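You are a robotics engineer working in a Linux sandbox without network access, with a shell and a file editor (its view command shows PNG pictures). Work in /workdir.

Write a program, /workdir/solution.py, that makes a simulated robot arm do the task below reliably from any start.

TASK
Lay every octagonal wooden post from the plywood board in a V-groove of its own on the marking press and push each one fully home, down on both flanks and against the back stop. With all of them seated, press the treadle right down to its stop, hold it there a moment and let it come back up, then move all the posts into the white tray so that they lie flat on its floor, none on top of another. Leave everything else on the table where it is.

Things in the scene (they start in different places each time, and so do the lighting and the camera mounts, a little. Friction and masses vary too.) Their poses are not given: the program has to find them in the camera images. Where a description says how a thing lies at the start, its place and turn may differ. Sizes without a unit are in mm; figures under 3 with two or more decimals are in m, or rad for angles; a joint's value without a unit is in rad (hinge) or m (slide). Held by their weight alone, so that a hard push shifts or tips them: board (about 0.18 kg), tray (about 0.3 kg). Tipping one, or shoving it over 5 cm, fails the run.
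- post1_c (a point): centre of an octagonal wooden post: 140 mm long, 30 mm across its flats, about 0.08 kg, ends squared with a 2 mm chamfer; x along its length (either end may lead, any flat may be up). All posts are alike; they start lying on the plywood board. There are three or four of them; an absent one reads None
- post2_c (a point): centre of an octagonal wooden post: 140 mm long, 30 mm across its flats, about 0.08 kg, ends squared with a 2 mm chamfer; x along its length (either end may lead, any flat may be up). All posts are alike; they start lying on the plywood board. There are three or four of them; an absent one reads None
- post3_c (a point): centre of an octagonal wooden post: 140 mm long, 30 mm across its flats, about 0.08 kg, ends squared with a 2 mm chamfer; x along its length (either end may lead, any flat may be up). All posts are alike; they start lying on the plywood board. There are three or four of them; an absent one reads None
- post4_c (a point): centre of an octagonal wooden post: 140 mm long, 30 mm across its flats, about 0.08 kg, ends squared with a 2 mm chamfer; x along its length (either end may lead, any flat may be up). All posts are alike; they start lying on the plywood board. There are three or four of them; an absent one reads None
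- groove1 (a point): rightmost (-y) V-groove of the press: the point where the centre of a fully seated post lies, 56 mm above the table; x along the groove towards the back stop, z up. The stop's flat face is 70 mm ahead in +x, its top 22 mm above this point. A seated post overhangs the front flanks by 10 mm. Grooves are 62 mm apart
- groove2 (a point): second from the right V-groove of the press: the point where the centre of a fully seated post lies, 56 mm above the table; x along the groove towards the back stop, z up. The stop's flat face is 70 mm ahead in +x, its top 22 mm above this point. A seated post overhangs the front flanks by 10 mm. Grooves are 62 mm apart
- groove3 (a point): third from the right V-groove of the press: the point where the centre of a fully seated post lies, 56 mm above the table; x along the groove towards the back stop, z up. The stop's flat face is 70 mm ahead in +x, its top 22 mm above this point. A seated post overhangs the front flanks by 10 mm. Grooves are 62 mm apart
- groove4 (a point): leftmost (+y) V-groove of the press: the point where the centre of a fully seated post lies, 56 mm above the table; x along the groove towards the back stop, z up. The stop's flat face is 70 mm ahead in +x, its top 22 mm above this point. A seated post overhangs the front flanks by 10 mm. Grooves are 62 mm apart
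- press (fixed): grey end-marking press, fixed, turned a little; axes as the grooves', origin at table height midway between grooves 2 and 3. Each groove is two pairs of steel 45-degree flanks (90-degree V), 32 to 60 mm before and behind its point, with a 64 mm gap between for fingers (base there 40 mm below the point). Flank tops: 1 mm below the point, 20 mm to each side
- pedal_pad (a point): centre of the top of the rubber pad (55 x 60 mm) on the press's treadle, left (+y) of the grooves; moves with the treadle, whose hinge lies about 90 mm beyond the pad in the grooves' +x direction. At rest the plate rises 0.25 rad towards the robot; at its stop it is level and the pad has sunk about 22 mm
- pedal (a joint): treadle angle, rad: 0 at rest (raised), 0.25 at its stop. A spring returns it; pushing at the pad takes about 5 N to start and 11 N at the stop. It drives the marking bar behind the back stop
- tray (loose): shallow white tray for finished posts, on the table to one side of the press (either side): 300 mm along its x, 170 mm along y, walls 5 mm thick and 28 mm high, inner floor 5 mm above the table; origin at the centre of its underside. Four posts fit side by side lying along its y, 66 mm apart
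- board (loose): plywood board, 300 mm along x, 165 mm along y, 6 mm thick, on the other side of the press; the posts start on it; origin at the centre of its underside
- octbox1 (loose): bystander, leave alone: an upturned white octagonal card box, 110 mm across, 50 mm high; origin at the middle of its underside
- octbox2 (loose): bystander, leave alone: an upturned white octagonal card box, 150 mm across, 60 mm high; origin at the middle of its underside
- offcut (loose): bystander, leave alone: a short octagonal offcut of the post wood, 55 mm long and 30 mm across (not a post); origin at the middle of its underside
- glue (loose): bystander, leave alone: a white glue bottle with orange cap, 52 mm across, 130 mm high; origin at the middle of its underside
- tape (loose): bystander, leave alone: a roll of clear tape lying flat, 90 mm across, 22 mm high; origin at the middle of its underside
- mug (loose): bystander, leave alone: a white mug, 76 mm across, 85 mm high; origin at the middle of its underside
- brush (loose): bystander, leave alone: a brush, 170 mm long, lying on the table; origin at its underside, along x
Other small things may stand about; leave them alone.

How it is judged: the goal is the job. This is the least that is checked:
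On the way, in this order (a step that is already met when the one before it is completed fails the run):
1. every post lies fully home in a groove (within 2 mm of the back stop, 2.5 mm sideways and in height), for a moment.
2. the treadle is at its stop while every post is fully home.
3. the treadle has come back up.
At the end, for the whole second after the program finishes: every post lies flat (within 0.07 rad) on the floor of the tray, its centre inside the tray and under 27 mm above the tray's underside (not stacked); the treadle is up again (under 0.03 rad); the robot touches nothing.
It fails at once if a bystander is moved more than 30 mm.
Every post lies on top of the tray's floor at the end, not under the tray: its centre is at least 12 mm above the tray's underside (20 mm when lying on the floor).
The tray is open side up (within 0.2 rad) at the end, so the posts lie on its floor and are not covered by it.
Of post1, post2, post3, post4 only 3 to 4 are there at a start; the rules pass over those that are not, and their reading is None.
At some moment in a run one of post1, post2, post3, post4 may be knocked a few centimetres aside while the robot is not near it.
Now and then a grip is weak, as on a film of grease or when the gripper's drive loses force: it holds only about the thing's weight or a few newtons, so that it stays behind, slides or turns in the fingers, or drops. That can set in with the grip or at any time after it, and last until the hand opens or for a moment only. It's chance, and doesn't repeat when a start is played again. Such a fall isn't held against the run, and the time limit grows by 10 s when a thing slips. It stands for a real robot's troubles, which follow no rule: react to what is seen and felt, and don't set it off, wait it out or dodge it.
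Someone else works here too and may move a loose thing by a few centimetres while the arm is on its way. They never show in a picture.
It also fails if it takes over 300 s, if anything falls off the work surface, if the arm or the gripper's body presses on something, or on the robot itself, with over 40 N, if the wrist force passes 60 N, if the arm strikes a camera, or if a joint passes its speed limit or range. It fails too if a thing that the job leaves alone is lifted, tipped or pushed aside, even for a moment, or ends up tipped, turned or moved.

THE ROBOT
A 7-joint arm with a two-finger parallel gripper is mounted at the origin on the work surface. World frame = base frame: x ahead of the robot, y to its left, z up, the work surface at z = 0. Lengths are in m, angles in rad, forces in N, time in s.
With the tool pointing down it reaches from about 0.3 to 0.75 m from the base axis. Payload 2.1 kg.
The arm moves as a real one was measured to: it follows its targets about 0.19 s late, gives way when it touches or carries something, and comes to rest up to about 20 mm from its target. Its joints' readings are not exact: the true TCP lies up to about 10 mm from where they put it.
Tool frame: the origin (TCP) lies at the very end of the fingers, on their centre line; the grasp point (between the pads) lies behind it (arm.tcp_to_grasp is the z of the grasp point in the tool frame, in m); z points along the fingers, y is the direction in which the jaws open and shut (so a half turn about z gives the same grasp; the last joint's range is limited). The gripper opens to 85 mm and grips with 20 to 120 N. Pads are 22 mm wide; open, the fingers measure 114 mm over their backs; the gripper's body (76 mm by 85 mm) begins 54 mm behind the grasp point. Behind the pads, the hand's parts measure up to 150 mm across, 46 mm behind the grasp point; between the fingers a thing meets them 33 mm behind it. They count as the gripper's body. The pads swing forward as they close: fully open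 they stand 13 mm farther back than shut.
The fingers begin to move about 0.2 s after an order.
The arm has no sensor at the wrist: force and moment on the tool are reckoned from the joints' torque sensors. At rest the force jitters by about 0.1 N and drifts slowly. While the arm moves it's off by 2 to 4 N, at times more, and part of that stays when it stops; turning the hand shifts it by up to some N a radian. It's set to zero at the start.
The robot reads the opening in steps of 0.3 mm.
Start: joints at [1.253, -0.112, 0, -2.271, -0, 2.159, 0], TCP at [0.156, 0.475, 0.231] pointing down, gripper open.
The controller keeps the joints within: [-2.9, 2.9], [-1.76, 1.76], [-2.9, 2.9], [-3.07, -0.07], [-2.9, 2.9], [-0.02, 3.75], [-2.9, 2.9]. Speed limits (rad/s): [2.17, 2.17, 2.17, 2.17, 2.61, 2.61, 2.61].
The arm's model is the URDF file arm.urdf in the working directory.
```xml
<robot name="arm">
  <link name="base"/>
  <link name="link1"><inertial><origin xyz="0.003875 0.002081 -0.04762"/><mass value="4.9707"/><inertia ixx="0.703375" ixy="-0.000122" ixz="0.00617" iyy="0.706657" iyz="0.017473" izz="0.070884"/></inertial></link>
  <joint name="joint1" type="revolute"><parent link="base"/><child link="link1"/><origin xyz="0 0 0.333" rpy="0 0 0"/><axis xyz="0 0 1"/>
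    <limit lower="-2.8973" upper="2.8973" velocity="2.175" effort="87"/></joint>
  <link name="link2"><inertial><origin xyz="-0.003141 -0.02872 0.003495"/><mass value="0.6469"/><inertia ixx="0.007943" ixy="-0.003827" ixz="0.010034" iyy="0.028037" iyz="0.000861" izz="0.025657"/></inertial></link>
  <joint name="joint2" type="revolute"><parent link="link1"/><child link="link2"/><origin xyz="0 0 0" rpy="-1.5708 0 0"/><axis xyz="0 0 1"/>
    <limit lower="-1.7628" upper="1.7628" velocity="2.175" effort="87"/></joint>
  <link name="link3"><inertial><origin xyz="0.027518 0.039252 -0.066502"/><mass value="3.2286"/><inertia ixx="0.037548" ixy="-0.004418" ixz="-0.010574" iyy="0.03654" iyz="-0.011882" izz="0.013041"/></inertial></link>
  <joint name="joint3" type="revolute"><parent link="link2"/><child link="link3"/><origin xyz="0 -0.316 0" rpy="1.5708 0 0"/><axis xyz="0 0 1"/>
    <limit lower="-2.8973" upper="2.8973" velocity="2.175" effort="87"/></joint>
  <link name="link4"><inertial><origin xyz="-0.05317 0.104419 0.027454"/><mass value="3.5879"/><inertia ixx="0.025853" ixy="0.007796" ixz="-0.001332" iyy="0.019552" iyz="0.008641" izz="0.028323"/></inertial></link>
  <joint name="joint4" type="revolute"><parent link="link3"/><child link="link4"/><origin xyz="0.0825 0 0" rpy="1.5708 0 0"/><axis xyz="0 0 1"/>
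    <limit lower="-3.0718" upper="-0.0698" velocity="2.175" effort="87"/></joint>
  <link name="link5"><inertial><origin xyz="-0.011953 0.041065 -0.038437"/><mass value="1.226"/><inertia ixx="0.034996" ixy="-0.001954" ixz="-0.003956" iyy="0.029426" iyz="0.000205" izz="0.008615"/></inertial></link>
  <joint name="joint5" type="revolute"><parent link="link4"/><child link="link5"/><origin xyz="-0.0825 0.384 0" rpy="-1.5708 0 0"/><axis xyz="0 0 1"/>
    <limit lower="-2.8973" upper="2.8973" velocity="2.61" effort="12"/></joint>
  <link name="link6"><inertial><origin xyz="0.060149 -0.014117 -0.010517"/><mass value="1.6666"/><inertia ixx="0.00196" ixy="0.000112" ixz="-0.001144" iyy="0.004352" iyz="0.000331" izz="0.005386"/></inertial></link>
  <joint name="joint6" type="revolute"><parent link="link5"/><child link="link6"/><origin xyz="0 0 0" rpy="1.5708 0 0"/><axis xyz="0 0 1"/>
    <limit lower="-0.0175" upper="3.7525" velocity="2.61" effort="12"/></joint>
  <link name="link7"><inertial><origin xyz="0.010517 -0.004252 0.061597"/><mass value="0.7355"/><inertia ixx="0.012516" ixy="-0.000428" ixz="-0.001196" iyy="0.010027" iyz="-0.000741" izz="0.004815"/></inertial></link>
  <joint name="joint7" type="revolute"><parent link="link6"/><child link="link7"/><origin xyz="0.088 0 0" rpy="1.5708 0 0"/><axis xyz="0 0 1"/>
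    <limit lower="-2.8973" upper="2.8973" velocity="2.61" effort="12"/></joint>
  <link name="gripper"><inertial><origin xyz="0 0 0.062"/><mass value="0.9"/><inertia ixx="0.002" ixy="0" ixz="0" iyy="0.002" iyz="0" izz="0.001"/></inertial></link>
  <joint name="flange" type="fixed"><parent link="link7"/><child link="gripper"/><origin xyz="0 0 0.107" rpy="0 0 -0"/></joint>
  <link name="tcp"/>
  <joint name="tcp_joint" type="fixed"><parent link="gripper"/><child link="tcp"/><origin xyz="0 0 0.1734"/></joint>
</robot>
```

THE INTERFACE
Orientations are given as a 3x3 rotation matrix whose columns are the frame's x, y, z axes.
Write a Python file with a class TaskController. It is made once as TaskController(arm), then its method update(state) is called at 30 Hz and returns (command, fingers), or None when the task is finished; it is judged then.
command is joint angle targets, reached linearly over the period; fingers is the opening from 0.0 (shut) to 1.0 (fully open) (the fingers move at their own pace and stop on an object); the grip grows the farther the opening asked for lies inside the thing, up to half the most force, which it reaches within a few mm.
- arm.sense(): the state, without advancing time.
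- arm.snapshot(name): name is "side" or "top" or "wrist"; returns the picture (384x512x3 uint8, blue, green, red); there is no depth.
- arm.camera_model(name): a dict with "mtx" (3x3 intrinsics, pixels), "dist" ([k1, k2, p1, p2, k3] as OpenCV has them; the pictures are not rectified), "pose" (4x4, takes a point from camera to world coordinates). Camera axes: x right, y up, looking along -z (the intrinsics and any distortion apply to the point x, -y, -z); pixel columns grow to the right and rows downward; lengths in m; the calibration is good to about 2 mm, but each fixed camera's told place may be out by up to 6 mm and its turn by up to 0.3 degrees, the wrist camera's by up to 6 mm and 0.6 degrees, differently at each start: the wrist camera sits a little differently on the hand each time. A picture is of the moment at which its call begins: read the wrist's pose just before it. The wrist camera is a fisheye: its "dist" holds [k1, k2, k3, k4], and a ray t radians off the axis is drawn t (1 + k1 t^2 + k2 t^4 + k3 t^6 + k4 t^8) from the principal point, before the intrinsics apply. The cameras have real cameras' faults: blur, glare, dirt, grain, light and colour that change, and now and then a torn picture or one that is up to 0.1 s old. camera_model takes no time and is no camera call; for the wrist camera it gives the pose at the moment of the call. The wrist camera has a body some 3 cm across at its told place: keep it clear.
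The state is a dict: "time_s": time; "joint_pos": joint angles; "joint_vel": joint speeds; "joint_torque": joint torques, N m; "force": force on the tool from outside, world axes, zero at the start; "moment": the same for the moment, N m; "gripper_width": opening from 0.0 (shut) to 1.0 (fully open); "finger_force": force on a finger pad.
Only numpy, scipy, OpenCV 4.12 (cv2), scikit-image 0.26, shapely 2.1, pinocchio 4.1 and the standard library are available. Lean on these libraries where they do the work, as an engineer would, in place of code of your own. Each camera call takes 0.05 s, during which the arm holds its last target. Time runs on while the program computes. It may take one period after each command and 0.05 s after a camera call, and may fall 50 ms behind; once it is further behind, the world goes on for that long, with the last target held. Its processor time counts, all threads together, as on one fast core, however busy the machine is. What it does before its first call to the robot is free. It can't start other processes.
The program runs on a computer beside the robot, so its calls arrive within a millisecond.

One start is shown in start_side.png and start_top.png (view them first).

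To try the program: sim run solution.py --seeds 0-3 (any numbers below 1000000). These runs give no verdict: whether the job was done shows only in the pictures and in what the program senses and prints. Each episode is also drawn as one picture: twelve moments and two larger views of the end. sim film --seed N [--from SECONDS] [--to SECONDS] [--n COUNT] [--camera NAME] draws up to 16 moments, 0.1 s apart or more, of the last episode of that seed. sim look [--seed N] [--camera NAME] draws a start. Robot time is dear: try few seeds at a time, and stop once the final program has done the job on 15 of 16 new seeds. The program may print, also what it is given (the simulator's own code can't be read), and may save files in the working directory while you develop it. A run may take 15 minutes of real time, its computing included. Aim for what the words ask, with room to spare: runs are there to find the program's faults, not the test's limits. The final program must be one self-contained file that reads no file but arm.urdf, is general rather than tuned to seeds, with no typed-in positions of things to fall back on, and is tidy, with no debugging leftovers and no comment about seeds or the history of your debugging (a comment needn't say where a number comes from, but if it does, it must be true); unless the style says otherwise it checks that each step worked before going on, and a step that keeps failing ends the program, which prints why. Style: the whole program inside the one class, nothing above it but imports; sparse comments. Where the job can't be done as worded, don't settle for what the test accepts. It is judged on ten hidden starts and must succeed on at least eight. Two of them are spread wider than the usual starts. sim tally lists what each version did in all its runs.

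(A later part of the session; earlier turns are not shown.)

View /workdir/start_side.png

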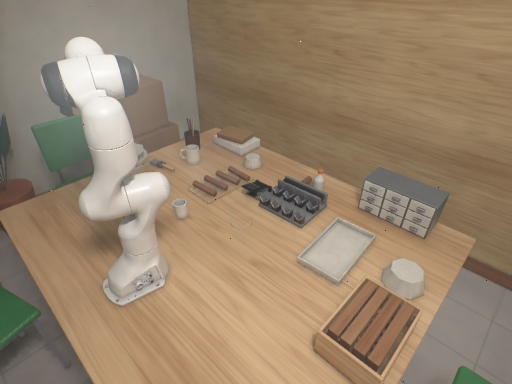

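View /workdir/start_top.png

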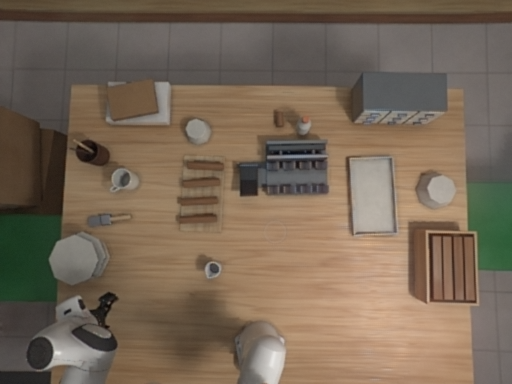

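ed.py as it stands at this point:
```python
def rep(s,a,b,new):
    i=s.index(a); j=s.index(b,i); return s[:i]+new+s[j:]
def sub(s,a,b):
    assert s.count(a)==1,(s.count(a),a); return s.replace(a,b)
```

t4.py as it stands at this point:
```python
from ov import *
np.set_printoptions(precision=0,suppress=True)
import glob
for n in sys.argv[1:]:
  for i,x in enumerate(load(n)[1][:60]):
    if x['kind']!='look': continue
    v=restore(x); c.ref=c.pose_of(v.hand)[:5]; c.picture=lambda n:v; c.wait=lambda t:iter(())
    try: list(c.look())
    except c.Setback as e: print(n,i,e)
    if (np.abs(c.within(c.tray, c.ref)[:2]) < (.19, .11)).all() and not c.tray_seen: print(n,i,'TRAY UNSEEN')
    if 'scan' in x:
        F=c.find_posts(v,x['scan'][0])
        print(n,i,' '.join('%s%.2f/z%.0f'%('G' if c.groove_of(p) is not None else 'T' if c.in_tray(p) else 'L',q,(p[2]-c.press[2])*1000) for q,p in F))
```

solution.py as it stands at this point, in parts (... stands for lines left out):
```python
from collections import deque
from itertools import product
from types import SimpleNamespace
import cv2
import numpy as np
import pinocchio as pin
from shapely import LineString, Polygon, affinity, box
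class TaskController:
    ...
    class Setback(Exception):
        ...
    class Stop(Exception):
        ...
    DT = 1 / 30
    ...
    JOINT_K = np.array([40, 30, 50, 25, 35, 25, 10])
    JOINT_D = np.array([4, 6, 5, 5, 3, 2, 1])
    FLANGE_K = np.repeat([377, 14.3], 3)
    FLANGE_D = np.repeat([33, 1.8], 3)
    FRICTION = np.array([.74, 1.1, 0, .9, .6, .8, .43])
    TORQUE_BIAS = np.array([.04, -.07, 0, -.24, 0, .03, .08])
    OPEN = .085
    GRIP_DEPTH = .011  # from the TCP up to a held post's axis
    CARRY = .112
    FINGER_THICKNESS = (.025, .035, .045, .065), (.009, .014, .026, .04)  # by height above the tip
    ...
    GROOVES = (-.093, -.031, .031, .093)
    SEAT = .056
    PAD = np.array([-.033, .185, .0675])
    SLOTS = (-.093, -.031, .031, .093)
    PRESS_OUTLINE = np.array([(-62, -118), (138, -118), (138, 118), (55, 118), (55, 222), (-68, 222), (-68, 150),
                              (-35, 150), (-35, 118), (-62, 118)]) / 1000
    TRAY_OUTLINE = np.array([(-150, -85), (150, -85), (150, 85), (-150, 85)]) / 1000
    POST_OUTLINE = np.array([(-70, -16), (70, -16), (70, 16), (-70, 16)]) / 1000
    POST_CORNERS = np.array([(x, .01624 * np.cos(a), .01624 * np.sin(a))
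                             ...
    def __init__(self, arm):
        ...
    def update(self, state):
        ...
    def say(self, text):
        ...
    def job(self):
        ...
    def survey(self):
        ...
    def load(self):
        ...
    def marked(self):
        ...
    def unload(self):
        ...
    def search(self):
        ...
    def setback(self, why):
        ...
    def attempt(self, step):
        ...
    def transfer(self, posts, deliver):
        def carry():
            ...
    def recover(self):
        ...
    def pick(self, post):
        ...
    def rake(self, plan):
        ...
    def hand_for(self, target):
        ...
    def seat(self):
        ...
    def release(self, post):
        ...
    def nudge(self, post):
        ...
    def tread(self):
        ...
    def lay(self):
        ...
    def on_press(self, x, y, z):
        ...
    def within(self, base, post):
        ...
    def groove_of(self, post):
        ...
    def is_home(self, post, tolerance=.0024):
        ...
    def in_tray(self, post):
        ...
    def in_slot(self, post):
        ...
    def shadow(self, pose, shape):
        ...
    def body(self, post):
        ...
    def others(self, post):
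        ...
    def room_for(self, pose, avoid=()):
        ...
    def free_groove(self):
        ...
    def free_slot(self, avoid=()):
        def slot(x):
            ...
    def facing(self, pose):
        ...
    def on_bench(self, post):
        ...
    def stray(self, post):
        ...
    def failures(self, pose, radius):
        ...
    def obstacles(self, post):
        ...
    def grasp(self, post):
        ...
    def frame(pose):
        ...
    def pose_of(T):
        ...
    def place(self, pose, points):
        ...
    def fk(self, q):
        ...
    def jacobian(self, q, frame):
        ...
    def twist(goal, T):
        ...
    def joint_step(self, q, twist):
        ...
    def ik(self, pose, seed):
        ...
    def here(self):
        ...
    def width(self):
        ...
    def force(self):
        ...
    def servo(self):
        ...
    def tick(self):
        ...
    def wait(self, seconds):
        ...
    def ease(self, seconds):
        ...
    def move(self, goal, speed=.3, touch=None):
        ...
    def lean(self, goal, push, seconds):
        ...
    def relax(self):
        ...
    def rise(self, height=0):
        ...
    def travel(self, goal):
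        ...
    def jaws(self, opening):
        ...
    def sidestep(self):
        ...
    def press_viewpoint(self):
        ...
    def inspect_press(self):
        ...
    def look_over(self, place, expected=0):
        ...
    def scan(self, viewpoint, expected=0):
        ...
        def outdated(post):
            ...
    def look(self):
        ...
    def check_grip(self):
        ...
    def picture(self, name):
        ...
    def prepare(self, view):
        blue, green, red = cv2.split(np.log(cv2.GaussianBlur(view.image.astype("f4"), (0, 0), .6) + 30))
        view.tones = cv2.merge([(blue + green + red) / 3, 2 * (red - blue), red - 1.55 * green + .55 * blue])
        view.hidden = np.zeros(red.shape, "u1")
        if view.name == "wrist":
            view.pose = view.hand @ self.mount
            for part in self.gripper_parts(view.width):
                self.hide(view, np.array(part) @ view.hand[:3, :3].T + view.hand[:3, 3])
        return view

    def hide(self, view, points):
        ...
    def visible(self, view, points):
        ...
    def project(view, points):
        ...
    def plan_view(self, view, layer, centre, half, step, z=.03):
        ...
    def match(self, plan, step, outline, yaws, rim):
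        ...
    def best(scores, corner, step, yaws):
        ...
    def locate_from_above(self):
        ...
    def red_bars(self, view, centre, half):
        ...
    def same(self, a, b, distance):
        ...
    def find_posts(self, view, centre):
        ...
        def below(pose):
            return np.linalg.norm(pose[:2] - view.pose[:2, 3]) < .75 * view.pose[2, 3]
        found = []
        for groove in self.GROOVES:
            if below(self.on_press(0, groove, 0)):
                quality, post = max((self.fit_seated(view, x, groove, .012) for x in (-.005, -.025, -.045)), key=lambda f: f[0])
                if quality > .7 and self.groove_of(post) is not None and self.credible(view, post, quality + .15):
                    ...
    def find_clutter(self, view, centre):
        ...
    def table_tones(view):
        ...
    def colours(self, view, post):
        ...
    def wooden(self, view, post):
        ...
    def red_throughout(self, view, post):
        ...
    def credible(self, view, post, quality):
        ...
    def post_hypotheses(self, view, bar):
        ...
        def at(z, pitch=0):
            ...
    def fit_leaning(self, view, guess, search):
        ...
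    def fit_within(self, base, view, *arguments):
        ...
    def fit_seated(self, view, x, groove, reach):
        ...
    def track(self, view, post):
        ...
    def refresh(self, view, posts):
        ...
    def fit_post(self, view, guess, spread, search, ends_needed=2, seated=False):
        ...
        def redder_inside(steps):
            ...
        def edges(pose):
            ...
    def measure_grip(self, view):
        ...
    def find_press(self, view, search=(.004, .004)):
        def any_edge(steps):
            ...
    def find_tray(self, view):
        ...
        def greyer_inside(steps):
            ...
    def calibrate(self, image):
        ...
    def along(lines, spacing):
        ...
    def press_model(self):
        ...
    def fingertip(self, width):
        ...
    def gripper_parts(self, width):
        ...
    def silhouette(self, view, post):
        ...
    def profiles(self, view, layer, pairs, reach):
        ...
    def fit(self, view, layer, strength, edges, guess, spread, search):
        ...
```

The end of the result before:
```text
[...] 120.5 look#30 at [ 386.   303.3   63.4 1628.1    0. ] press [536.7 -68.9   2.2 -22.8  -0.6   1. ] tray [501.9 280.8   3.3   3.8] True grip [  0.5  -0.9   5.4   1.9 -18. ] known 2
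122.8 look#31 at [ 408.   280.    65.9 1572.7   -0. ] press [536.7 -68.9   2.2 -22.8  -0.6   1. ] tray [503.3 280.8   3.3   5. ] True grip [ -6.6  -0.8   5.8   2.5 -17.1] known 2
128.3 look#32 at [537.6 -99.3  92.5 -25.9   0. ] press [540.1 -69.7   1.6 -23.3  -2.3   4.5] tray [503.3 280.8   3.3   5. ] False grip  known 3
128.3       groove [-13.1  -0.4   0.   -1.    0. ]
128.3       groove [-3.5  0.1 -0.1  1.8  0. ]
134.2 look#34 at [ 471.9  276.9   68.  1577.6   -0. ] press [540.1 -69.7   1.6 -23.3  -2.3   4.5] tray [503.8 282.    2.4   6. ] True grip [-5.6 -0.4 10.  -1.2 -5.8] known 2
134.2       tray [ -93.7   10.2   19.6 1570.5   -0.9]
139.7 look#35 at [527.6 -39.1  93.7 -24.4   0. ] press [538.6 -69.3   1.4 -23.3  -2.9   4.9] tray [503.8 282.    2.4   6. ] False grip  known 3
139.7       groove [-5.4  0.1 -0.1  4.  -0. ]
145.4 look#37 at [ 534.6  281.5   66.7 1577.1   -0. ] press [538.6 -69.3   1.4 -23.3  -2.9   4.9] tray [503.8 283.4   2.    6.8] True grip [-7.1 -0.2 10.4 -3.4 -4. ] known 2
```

```bash
cd /workdir && python3 ov.py n_0 16,18,20,32
```

View /workdir/m.png

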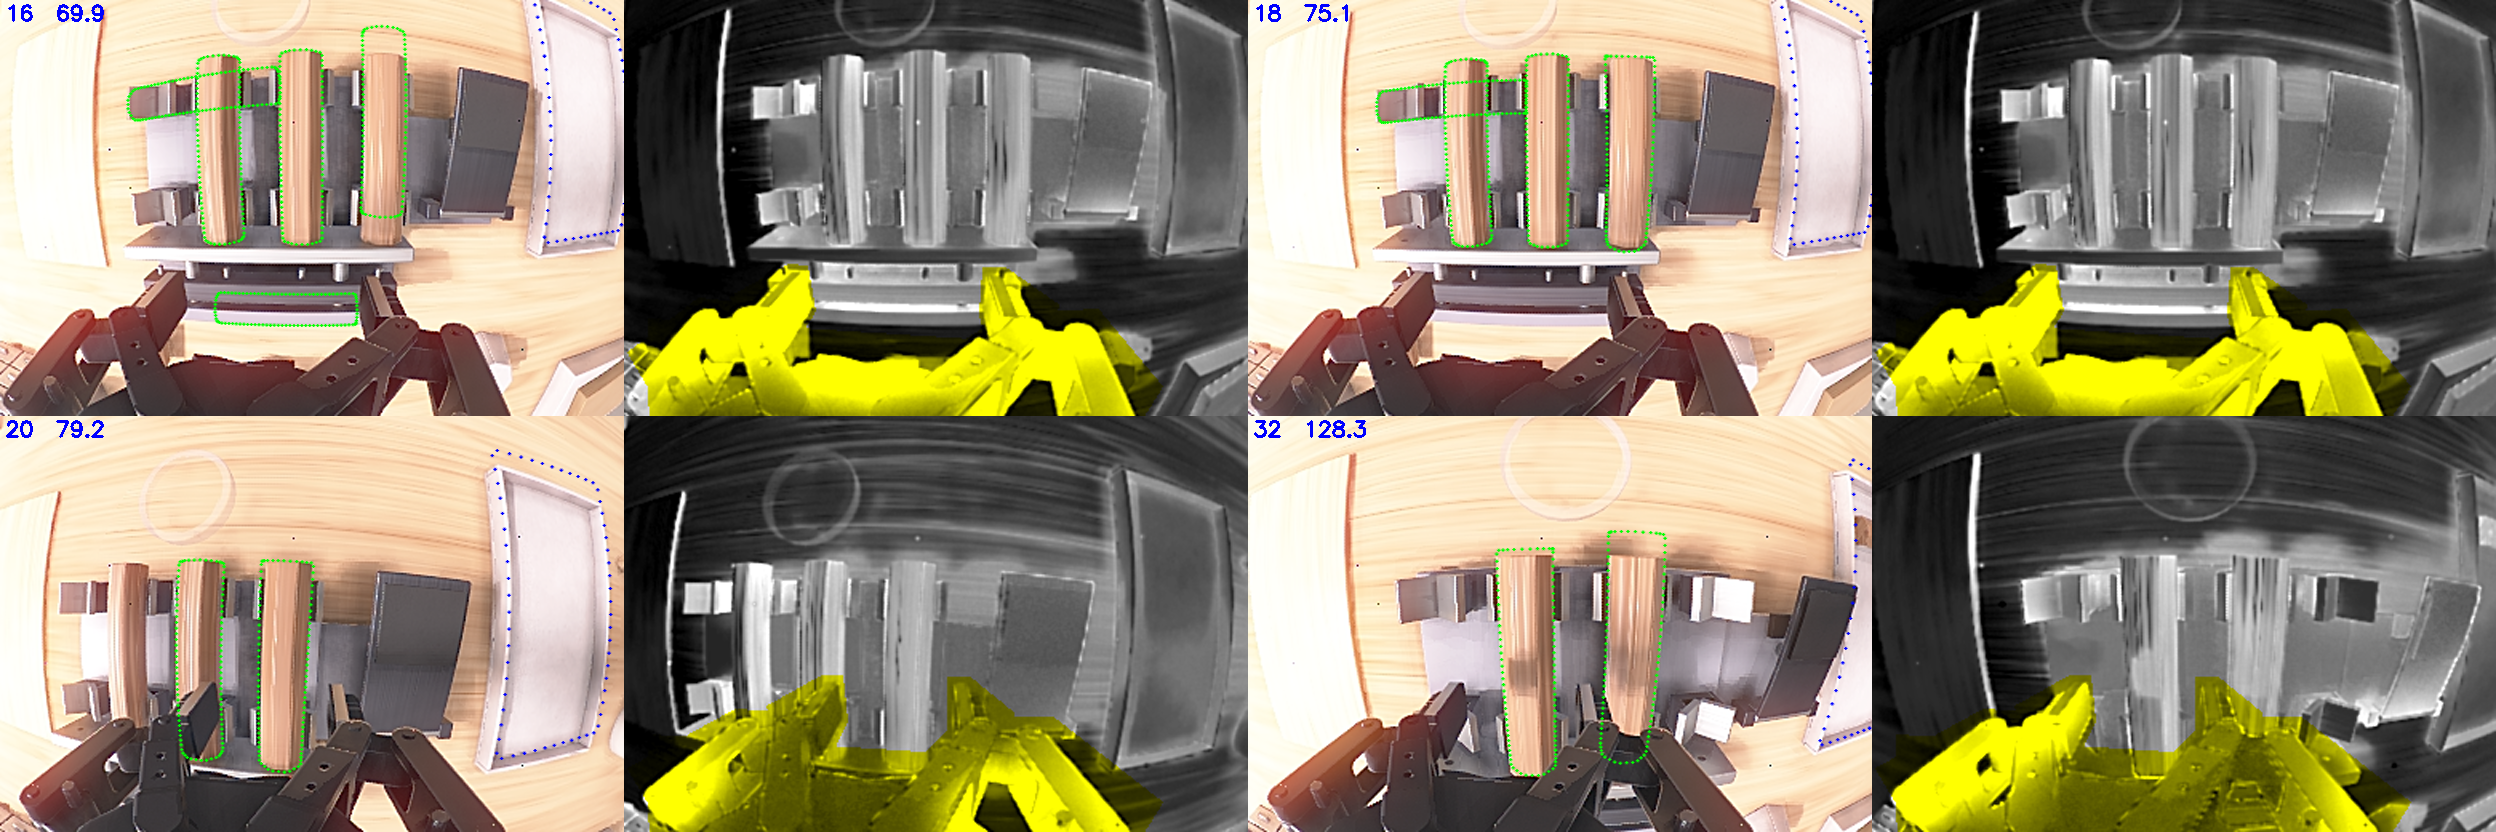

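```bash
cd /workdir && for s in $(seq 200 215); do sim look --seed $s --camera top | tail -1; done; ls -t pics | head -5; python3 -c "
import cv2,glob,os
f=max(glob.glob('pics/*'),key=os.path.getmtime); print(f,cv2.imread(f).shape, cv2.imread('pics/film_65_214.png').shape)"
```

```bash
cd /workdir && python3 - <<'E'
from ed import *
s=open('solution.py').read()
s=sub(s,"""        view.hidden = np.zeros(red.shape, "u1")
""","""        # Where the red channel is overexposed, the thing is redder than it looks.
        redness, clipped = view.tones[..., 2], np.clip((np.exp(red) - 272) / 10, 0, 1)
        redness += clipped * np.maximum(np.median(redness[:260:3, ::3][clipped[:260:3, ::3] == 0]) - redness, 0)
        view.hidden = np.zeros(red.shape, "u1")
""")
open('solution.py','w').write(s)
E
python3 t4.py n_0; python3 ov.py n_0 16,18,20,32 r
```

View /workdir/m.png

```text
picture: /workdir/pics/look_8.png
picture: /workdir/pics/look_9.png
picture: /workdir/pics/look_10.png
picture: /workdir/pics/look_11.png
picture: /workdir/pics/look_12.png
picture: /workdir/pics/look_13.png
picture: /workdir/pics/look_14.png
picture: /workdir/pics/look_15.png
picture: /workdir/pics/look_16.png
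picture: /workdir/pics/look_17.png
picture: /workdir/pics/look_18.png
picture: /workdir/pics/look_19.png
picture: /workdir/pics/look_20.png
picture: /workdir/pics/look_21.png
picture: /workdir/pics/look_22.png
picture: /workdir/pics/look_23.png
look_23.png
look_22.png
look_21.png
look_20.png
look_19.png
pics/look_23.png (384, 512, 3) (1125, 1200, 3)
```

```text
n_0 3 L1.00/z21 L1.00/z23 L0.97/z23
n_0 13 
n_0 14 G1.11/z56 G1.10/z56 G0.85/z56
n_0 15 G1.08/z56 G1.06/z56 G0.86/z56
n_0 16 G1.14/z56 G1.10/z56 G0.86/z56
n_0 17 
n_0 18 G1.06/z56 G0.96/z56
n_0 19 G1.06/z56 G0.94/z56
n_0 23 G1.14/z56 G1.10/z56 G0.89/z56
n_0 24 G1.14/z56 G1.10/z56 G0.86/z56
n_0 25 
n_0 26 G1.05/z56 G1.04/z56 G0.89/z56
n_0 27 G1.11/z56 G1.05/z56 G0.97/z56
n_0 38 T1.00/z21 T1.00/z19 T1.00/z20
```

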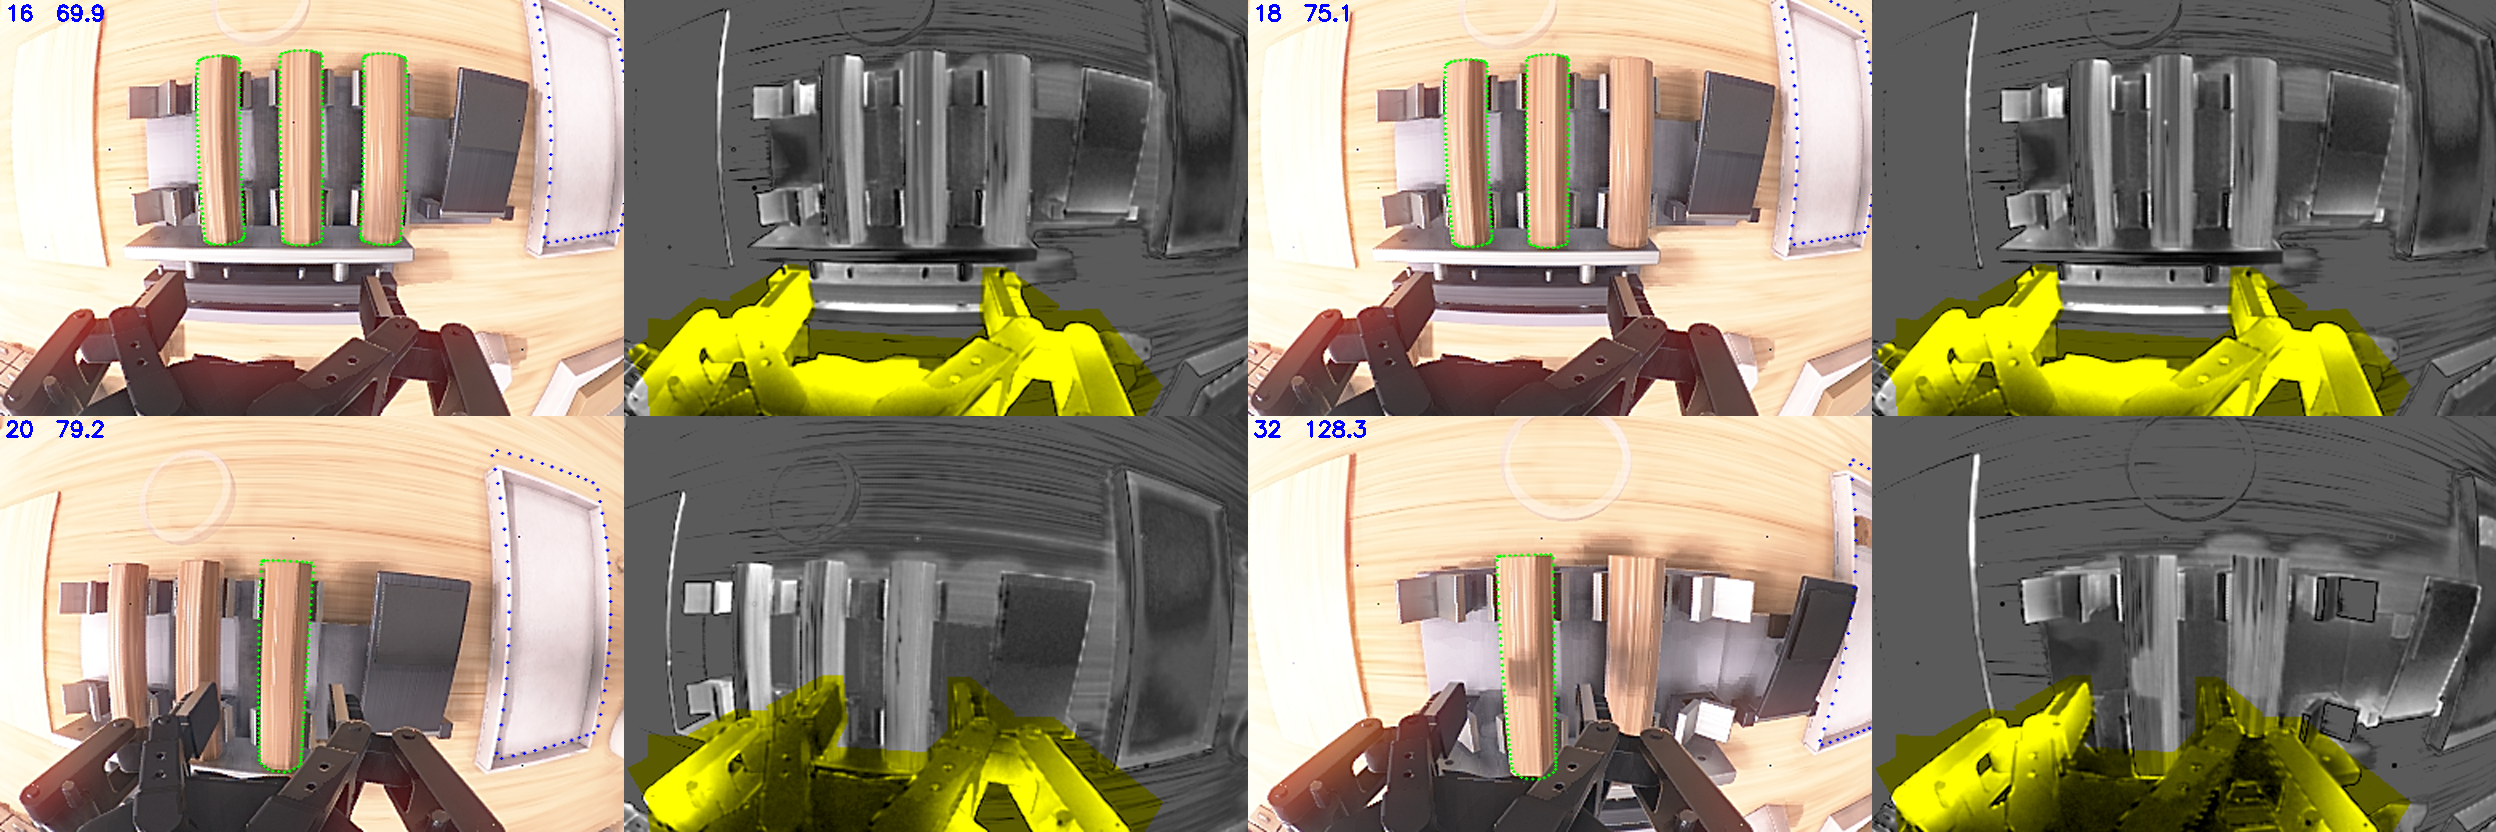

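```bash
cd /workdir && cat > t11.py <<'E'
import cv2,numpy as np
ims=[]
for k,s in enumerate(range(200,216)):
    a=cv2.imread('pics/look_%d.png'%(8+k)); b=cv2.imread('pics/film_%d_%d.png'%(57 if s<208 else 65,s))[675:,600:]
    a=cv2.resize(a,(600,450),interpolation=cv2.INTER_CUBIC)
    f=lambda x:(lambda g:(g-cv2.GaussianBlur(g,(0,0),25))/g.std())(cv2.cvtColor(x,cv2.COLOR_BGR2GRAY).astype('f4'))
    A,B=f(a),f(b); im=(128+60*np.dstack([A,A,B])).clip(0,255).astype('u1')[100:370,60:560].copy()
    cv2.putText(im,str(s),(5,20),0,.7,(0,255,255),2); ims.append(im)
cv2.imwrite('m.png',np.vstack([np.hstack(ims[i:i+4]) for i in range(0,16,4)]))
E
python3 t11.py
```

View /workdir/m.png

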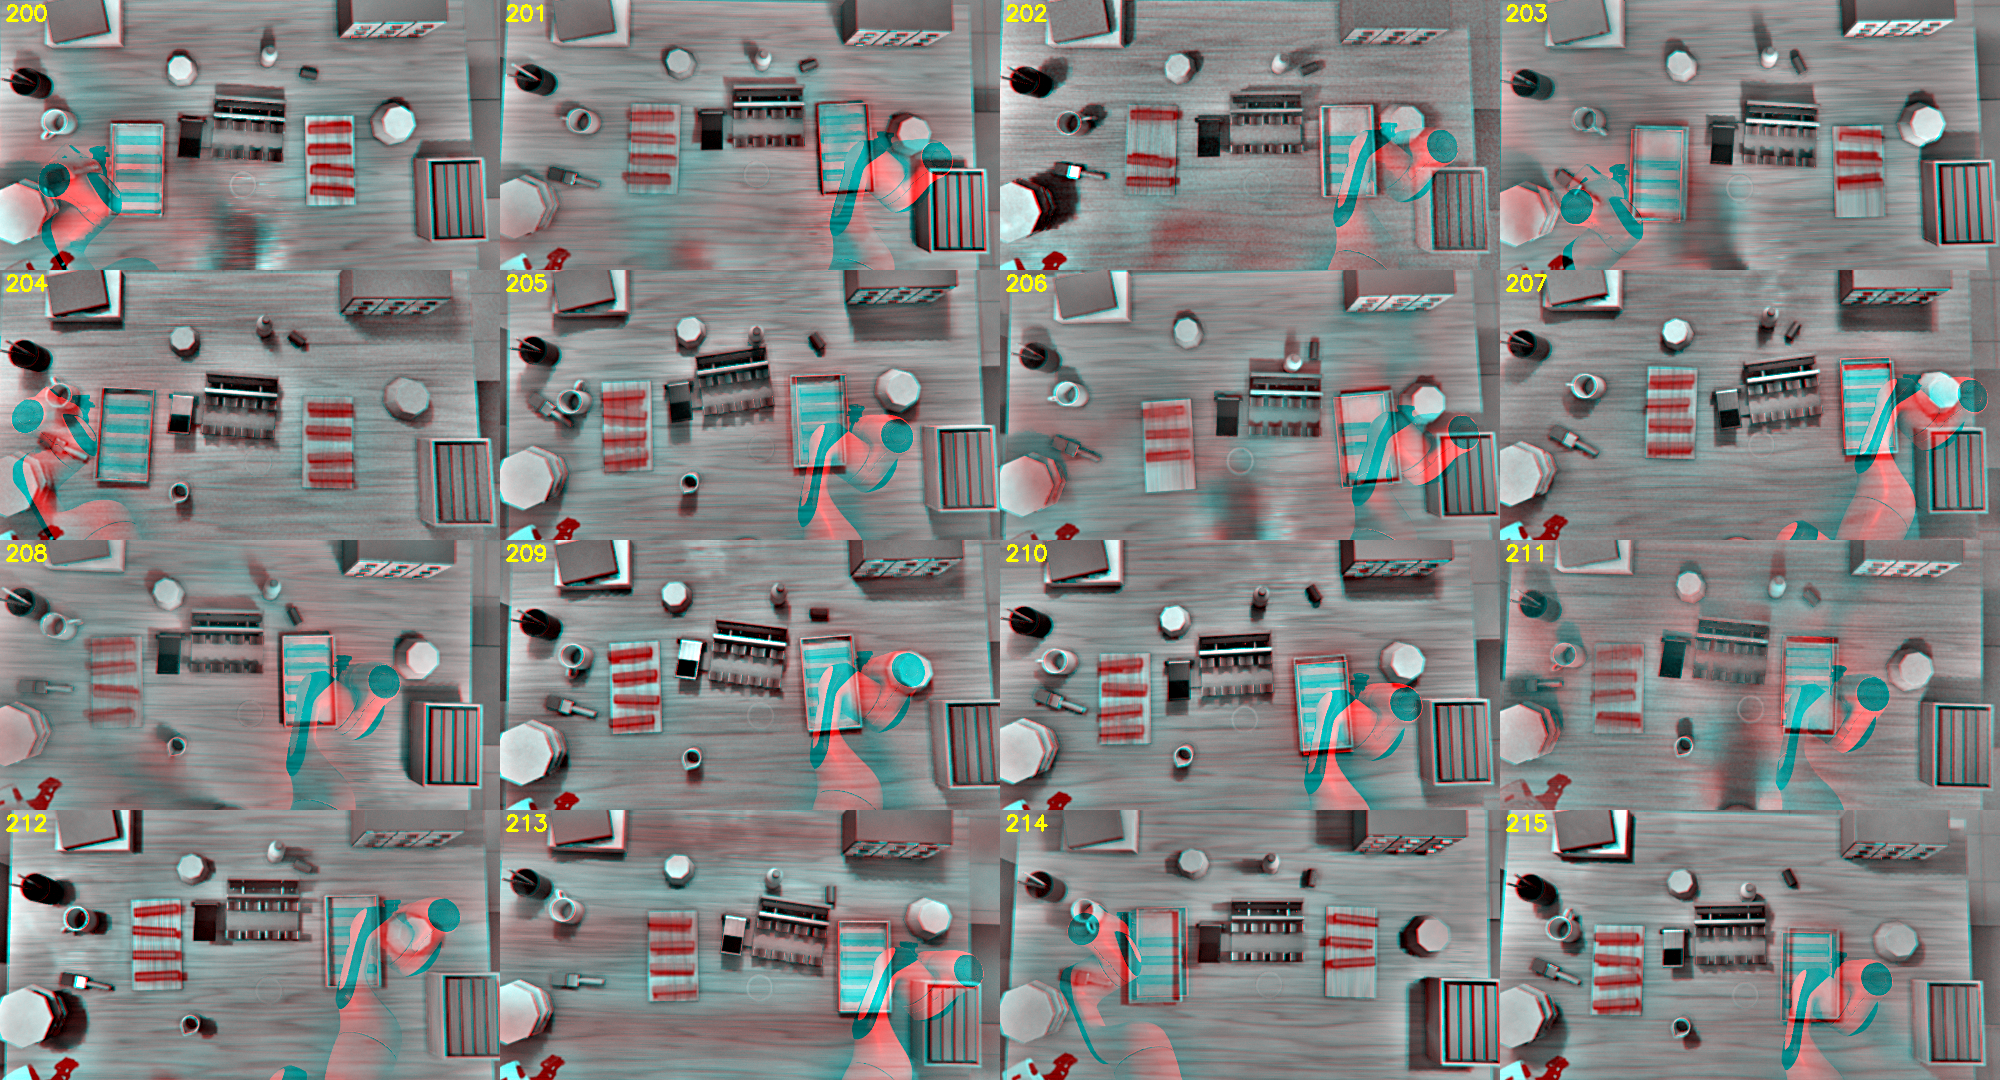

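```bash
cd /workdir && cat > t12.py <<'E'
import cv2,numpy as np
ims=[]
for s in (205,211,214):
    a=cv2.imread('pics/look_%d.png'%(8+s-200)); b=cv2.imread('pics/film_%d_%d.png'%(57 if s<208 else 65,s))[675:,600:]
    a=cv2.resize(a,(600,450),interpolation=cv2.INTER_CUBIC); row=[]
    for x in (a,b):
        im=cv2.resize(x[130:340,110:500],None,fx=2.5,fy=2.5,interpolation=cv2.INTER_CUBIC)
        for k in range(0,1000,50): cv2.line(im,(k,0),(k,600),(255,255,0)); cv2.line(im,(0,k),(1000,k),(255,255,0))
        row.append(im)
    ims.append(np.hstack(row))
cv2.imwrite('m.png',np.vstack(ims))
E
python3 t12.py
```

View /workdir/m.png

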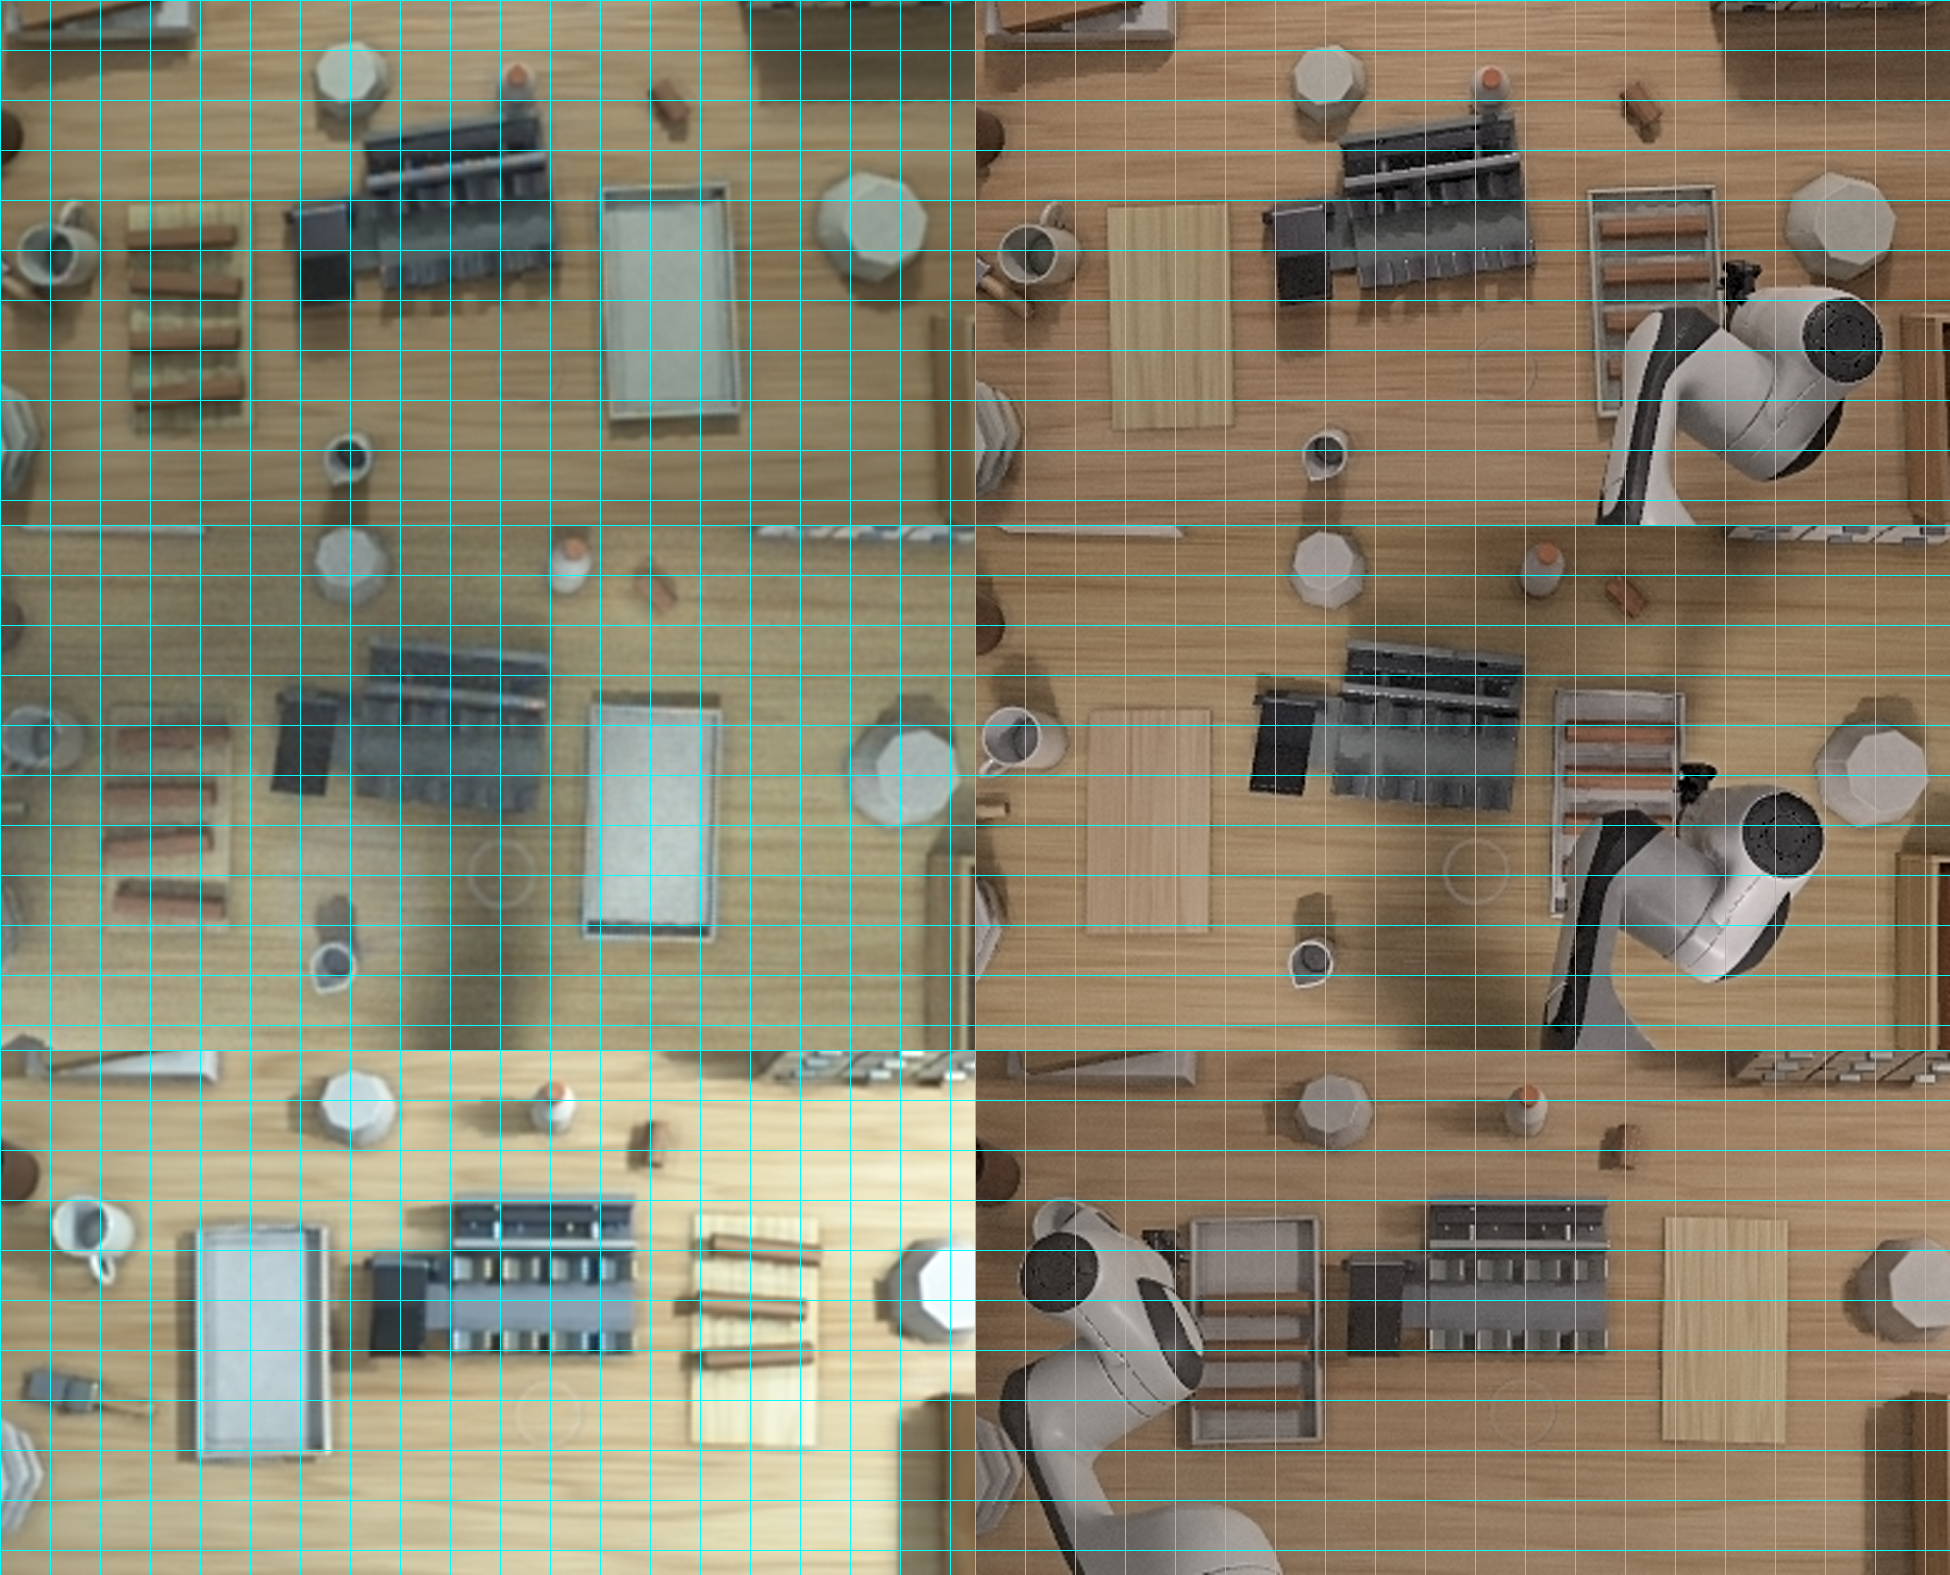

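```bash
cd /workdir && python3 - <<'E'
from ed import *
s=open('solution.py').read()
s=sub(s,"if quality > .7 and self.groove_of(post) is not None and self.credible","if quality > .65 and self.groove_of(post) is not None and self.credible")
open('solution.py','w').write(s)
E
python3 t4.py i_0 i_1 i_2 i_3 h_0 h_1 h_2 h_3 > o1.out &  python3 t4.py f_0 f_1 f_2 f_3 f_4 f_5 g_0 g_1 g_2 g_3 > o2.out; wait; diff n1.out o1.out; diff n2.out o2.out; python3 t4.py n_0 | sed -n 7,8p
```

```text
98,120d97
< h_3 31 the post has turned in the fingers
< h_3 32 G1.15/z56 G1.15/z56 G1.03/z56
< h_3 33 G1.15/z56 G1.15/z56 G0.93/z56
< h_3 34 G1.15/z56 G1.15/z56 G0.91/z56
< h_3 37 the post has turned in the fingers
< h_3 38 G1.15/z56 G1.15/z56 G1.07/z56
< h_3 39 G1.15/z56 G1.14/z56 G0.93/z56
< h_3 40 G1.15/z56 G1.15/z56 G0.91/z56
< h_3 43 G1.15/z56 G1.14/z56 L0.79/z51
< h_3 44 G1.15/z56 G1.14/z56 L0.82/z61
< h_3 46 G1.14/z56 G1.09/z56 L0.71/z50
< h_3 47 G1.14/z56 G1.07/z56 L0.71/z64
< h_3 49 G1.14/z56 G1.09/z56
< h_3 50 G1.14/z56 G1.12/z56 L0.71/z67
< h_3 51 G1.14/z56 G1.07/z56 L0.74/z46
< h_3 52 G1.15/z56 G1.07/z56 L0.72/z46
< h_3 53 G1.15/z56 G1.07/z56 L0.75/z56
< h_3 54 G1.15/z56 G1.07/z56 L0.76/z65
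< h_3 55 G1.15/z56 G1.07/z56 L0.72/z65
< h_3 56 
< h_3 57 
< h_3 58 G1.13/z56
< h_3 59 
n_0 18 G1.06/z56 G0.96/z56 G0.82/z56
n_0 19 G1.06/z56 G0.94/z56 G0.82/z56
Traceback (most recent call last):
  File "/workdir/t4.py", line 8, in <module>
    try: list(c.look())
         ~~~~^^^^^^^^^^
  File "/workdir/solution.py", line 672, in look
    view = (yield from self.check_grip()) if self.holding else self.picture("wrist")
            ^^^^^^^^^^^^^^^^^^^^^^^^^^^^
  File "/workdir/solution.py", line 686, in check_grip
    yield from self.rise(self.CARRY + .04)
  File "/workdir/solution.py", line 608, in rise
    yield from self.move(np.r_[self.ref[:2], height, self.ref[3:]])
  File "/workdir/solution.py", line 585, in move
    yield from self.tick()
  File "/workdir/solution.py", line 557, in tick
    if self.holding and self.width() < .022:
                        ~~~~~~~~~~^^
  File "/workdir/solution.py", line 530, in width
    return self.state["gripper_width"] * self.OPEN
           ~~~~~~~~~~^^^^^^^^^^^^^^^^^
KeyError: 'gripper_width'
```

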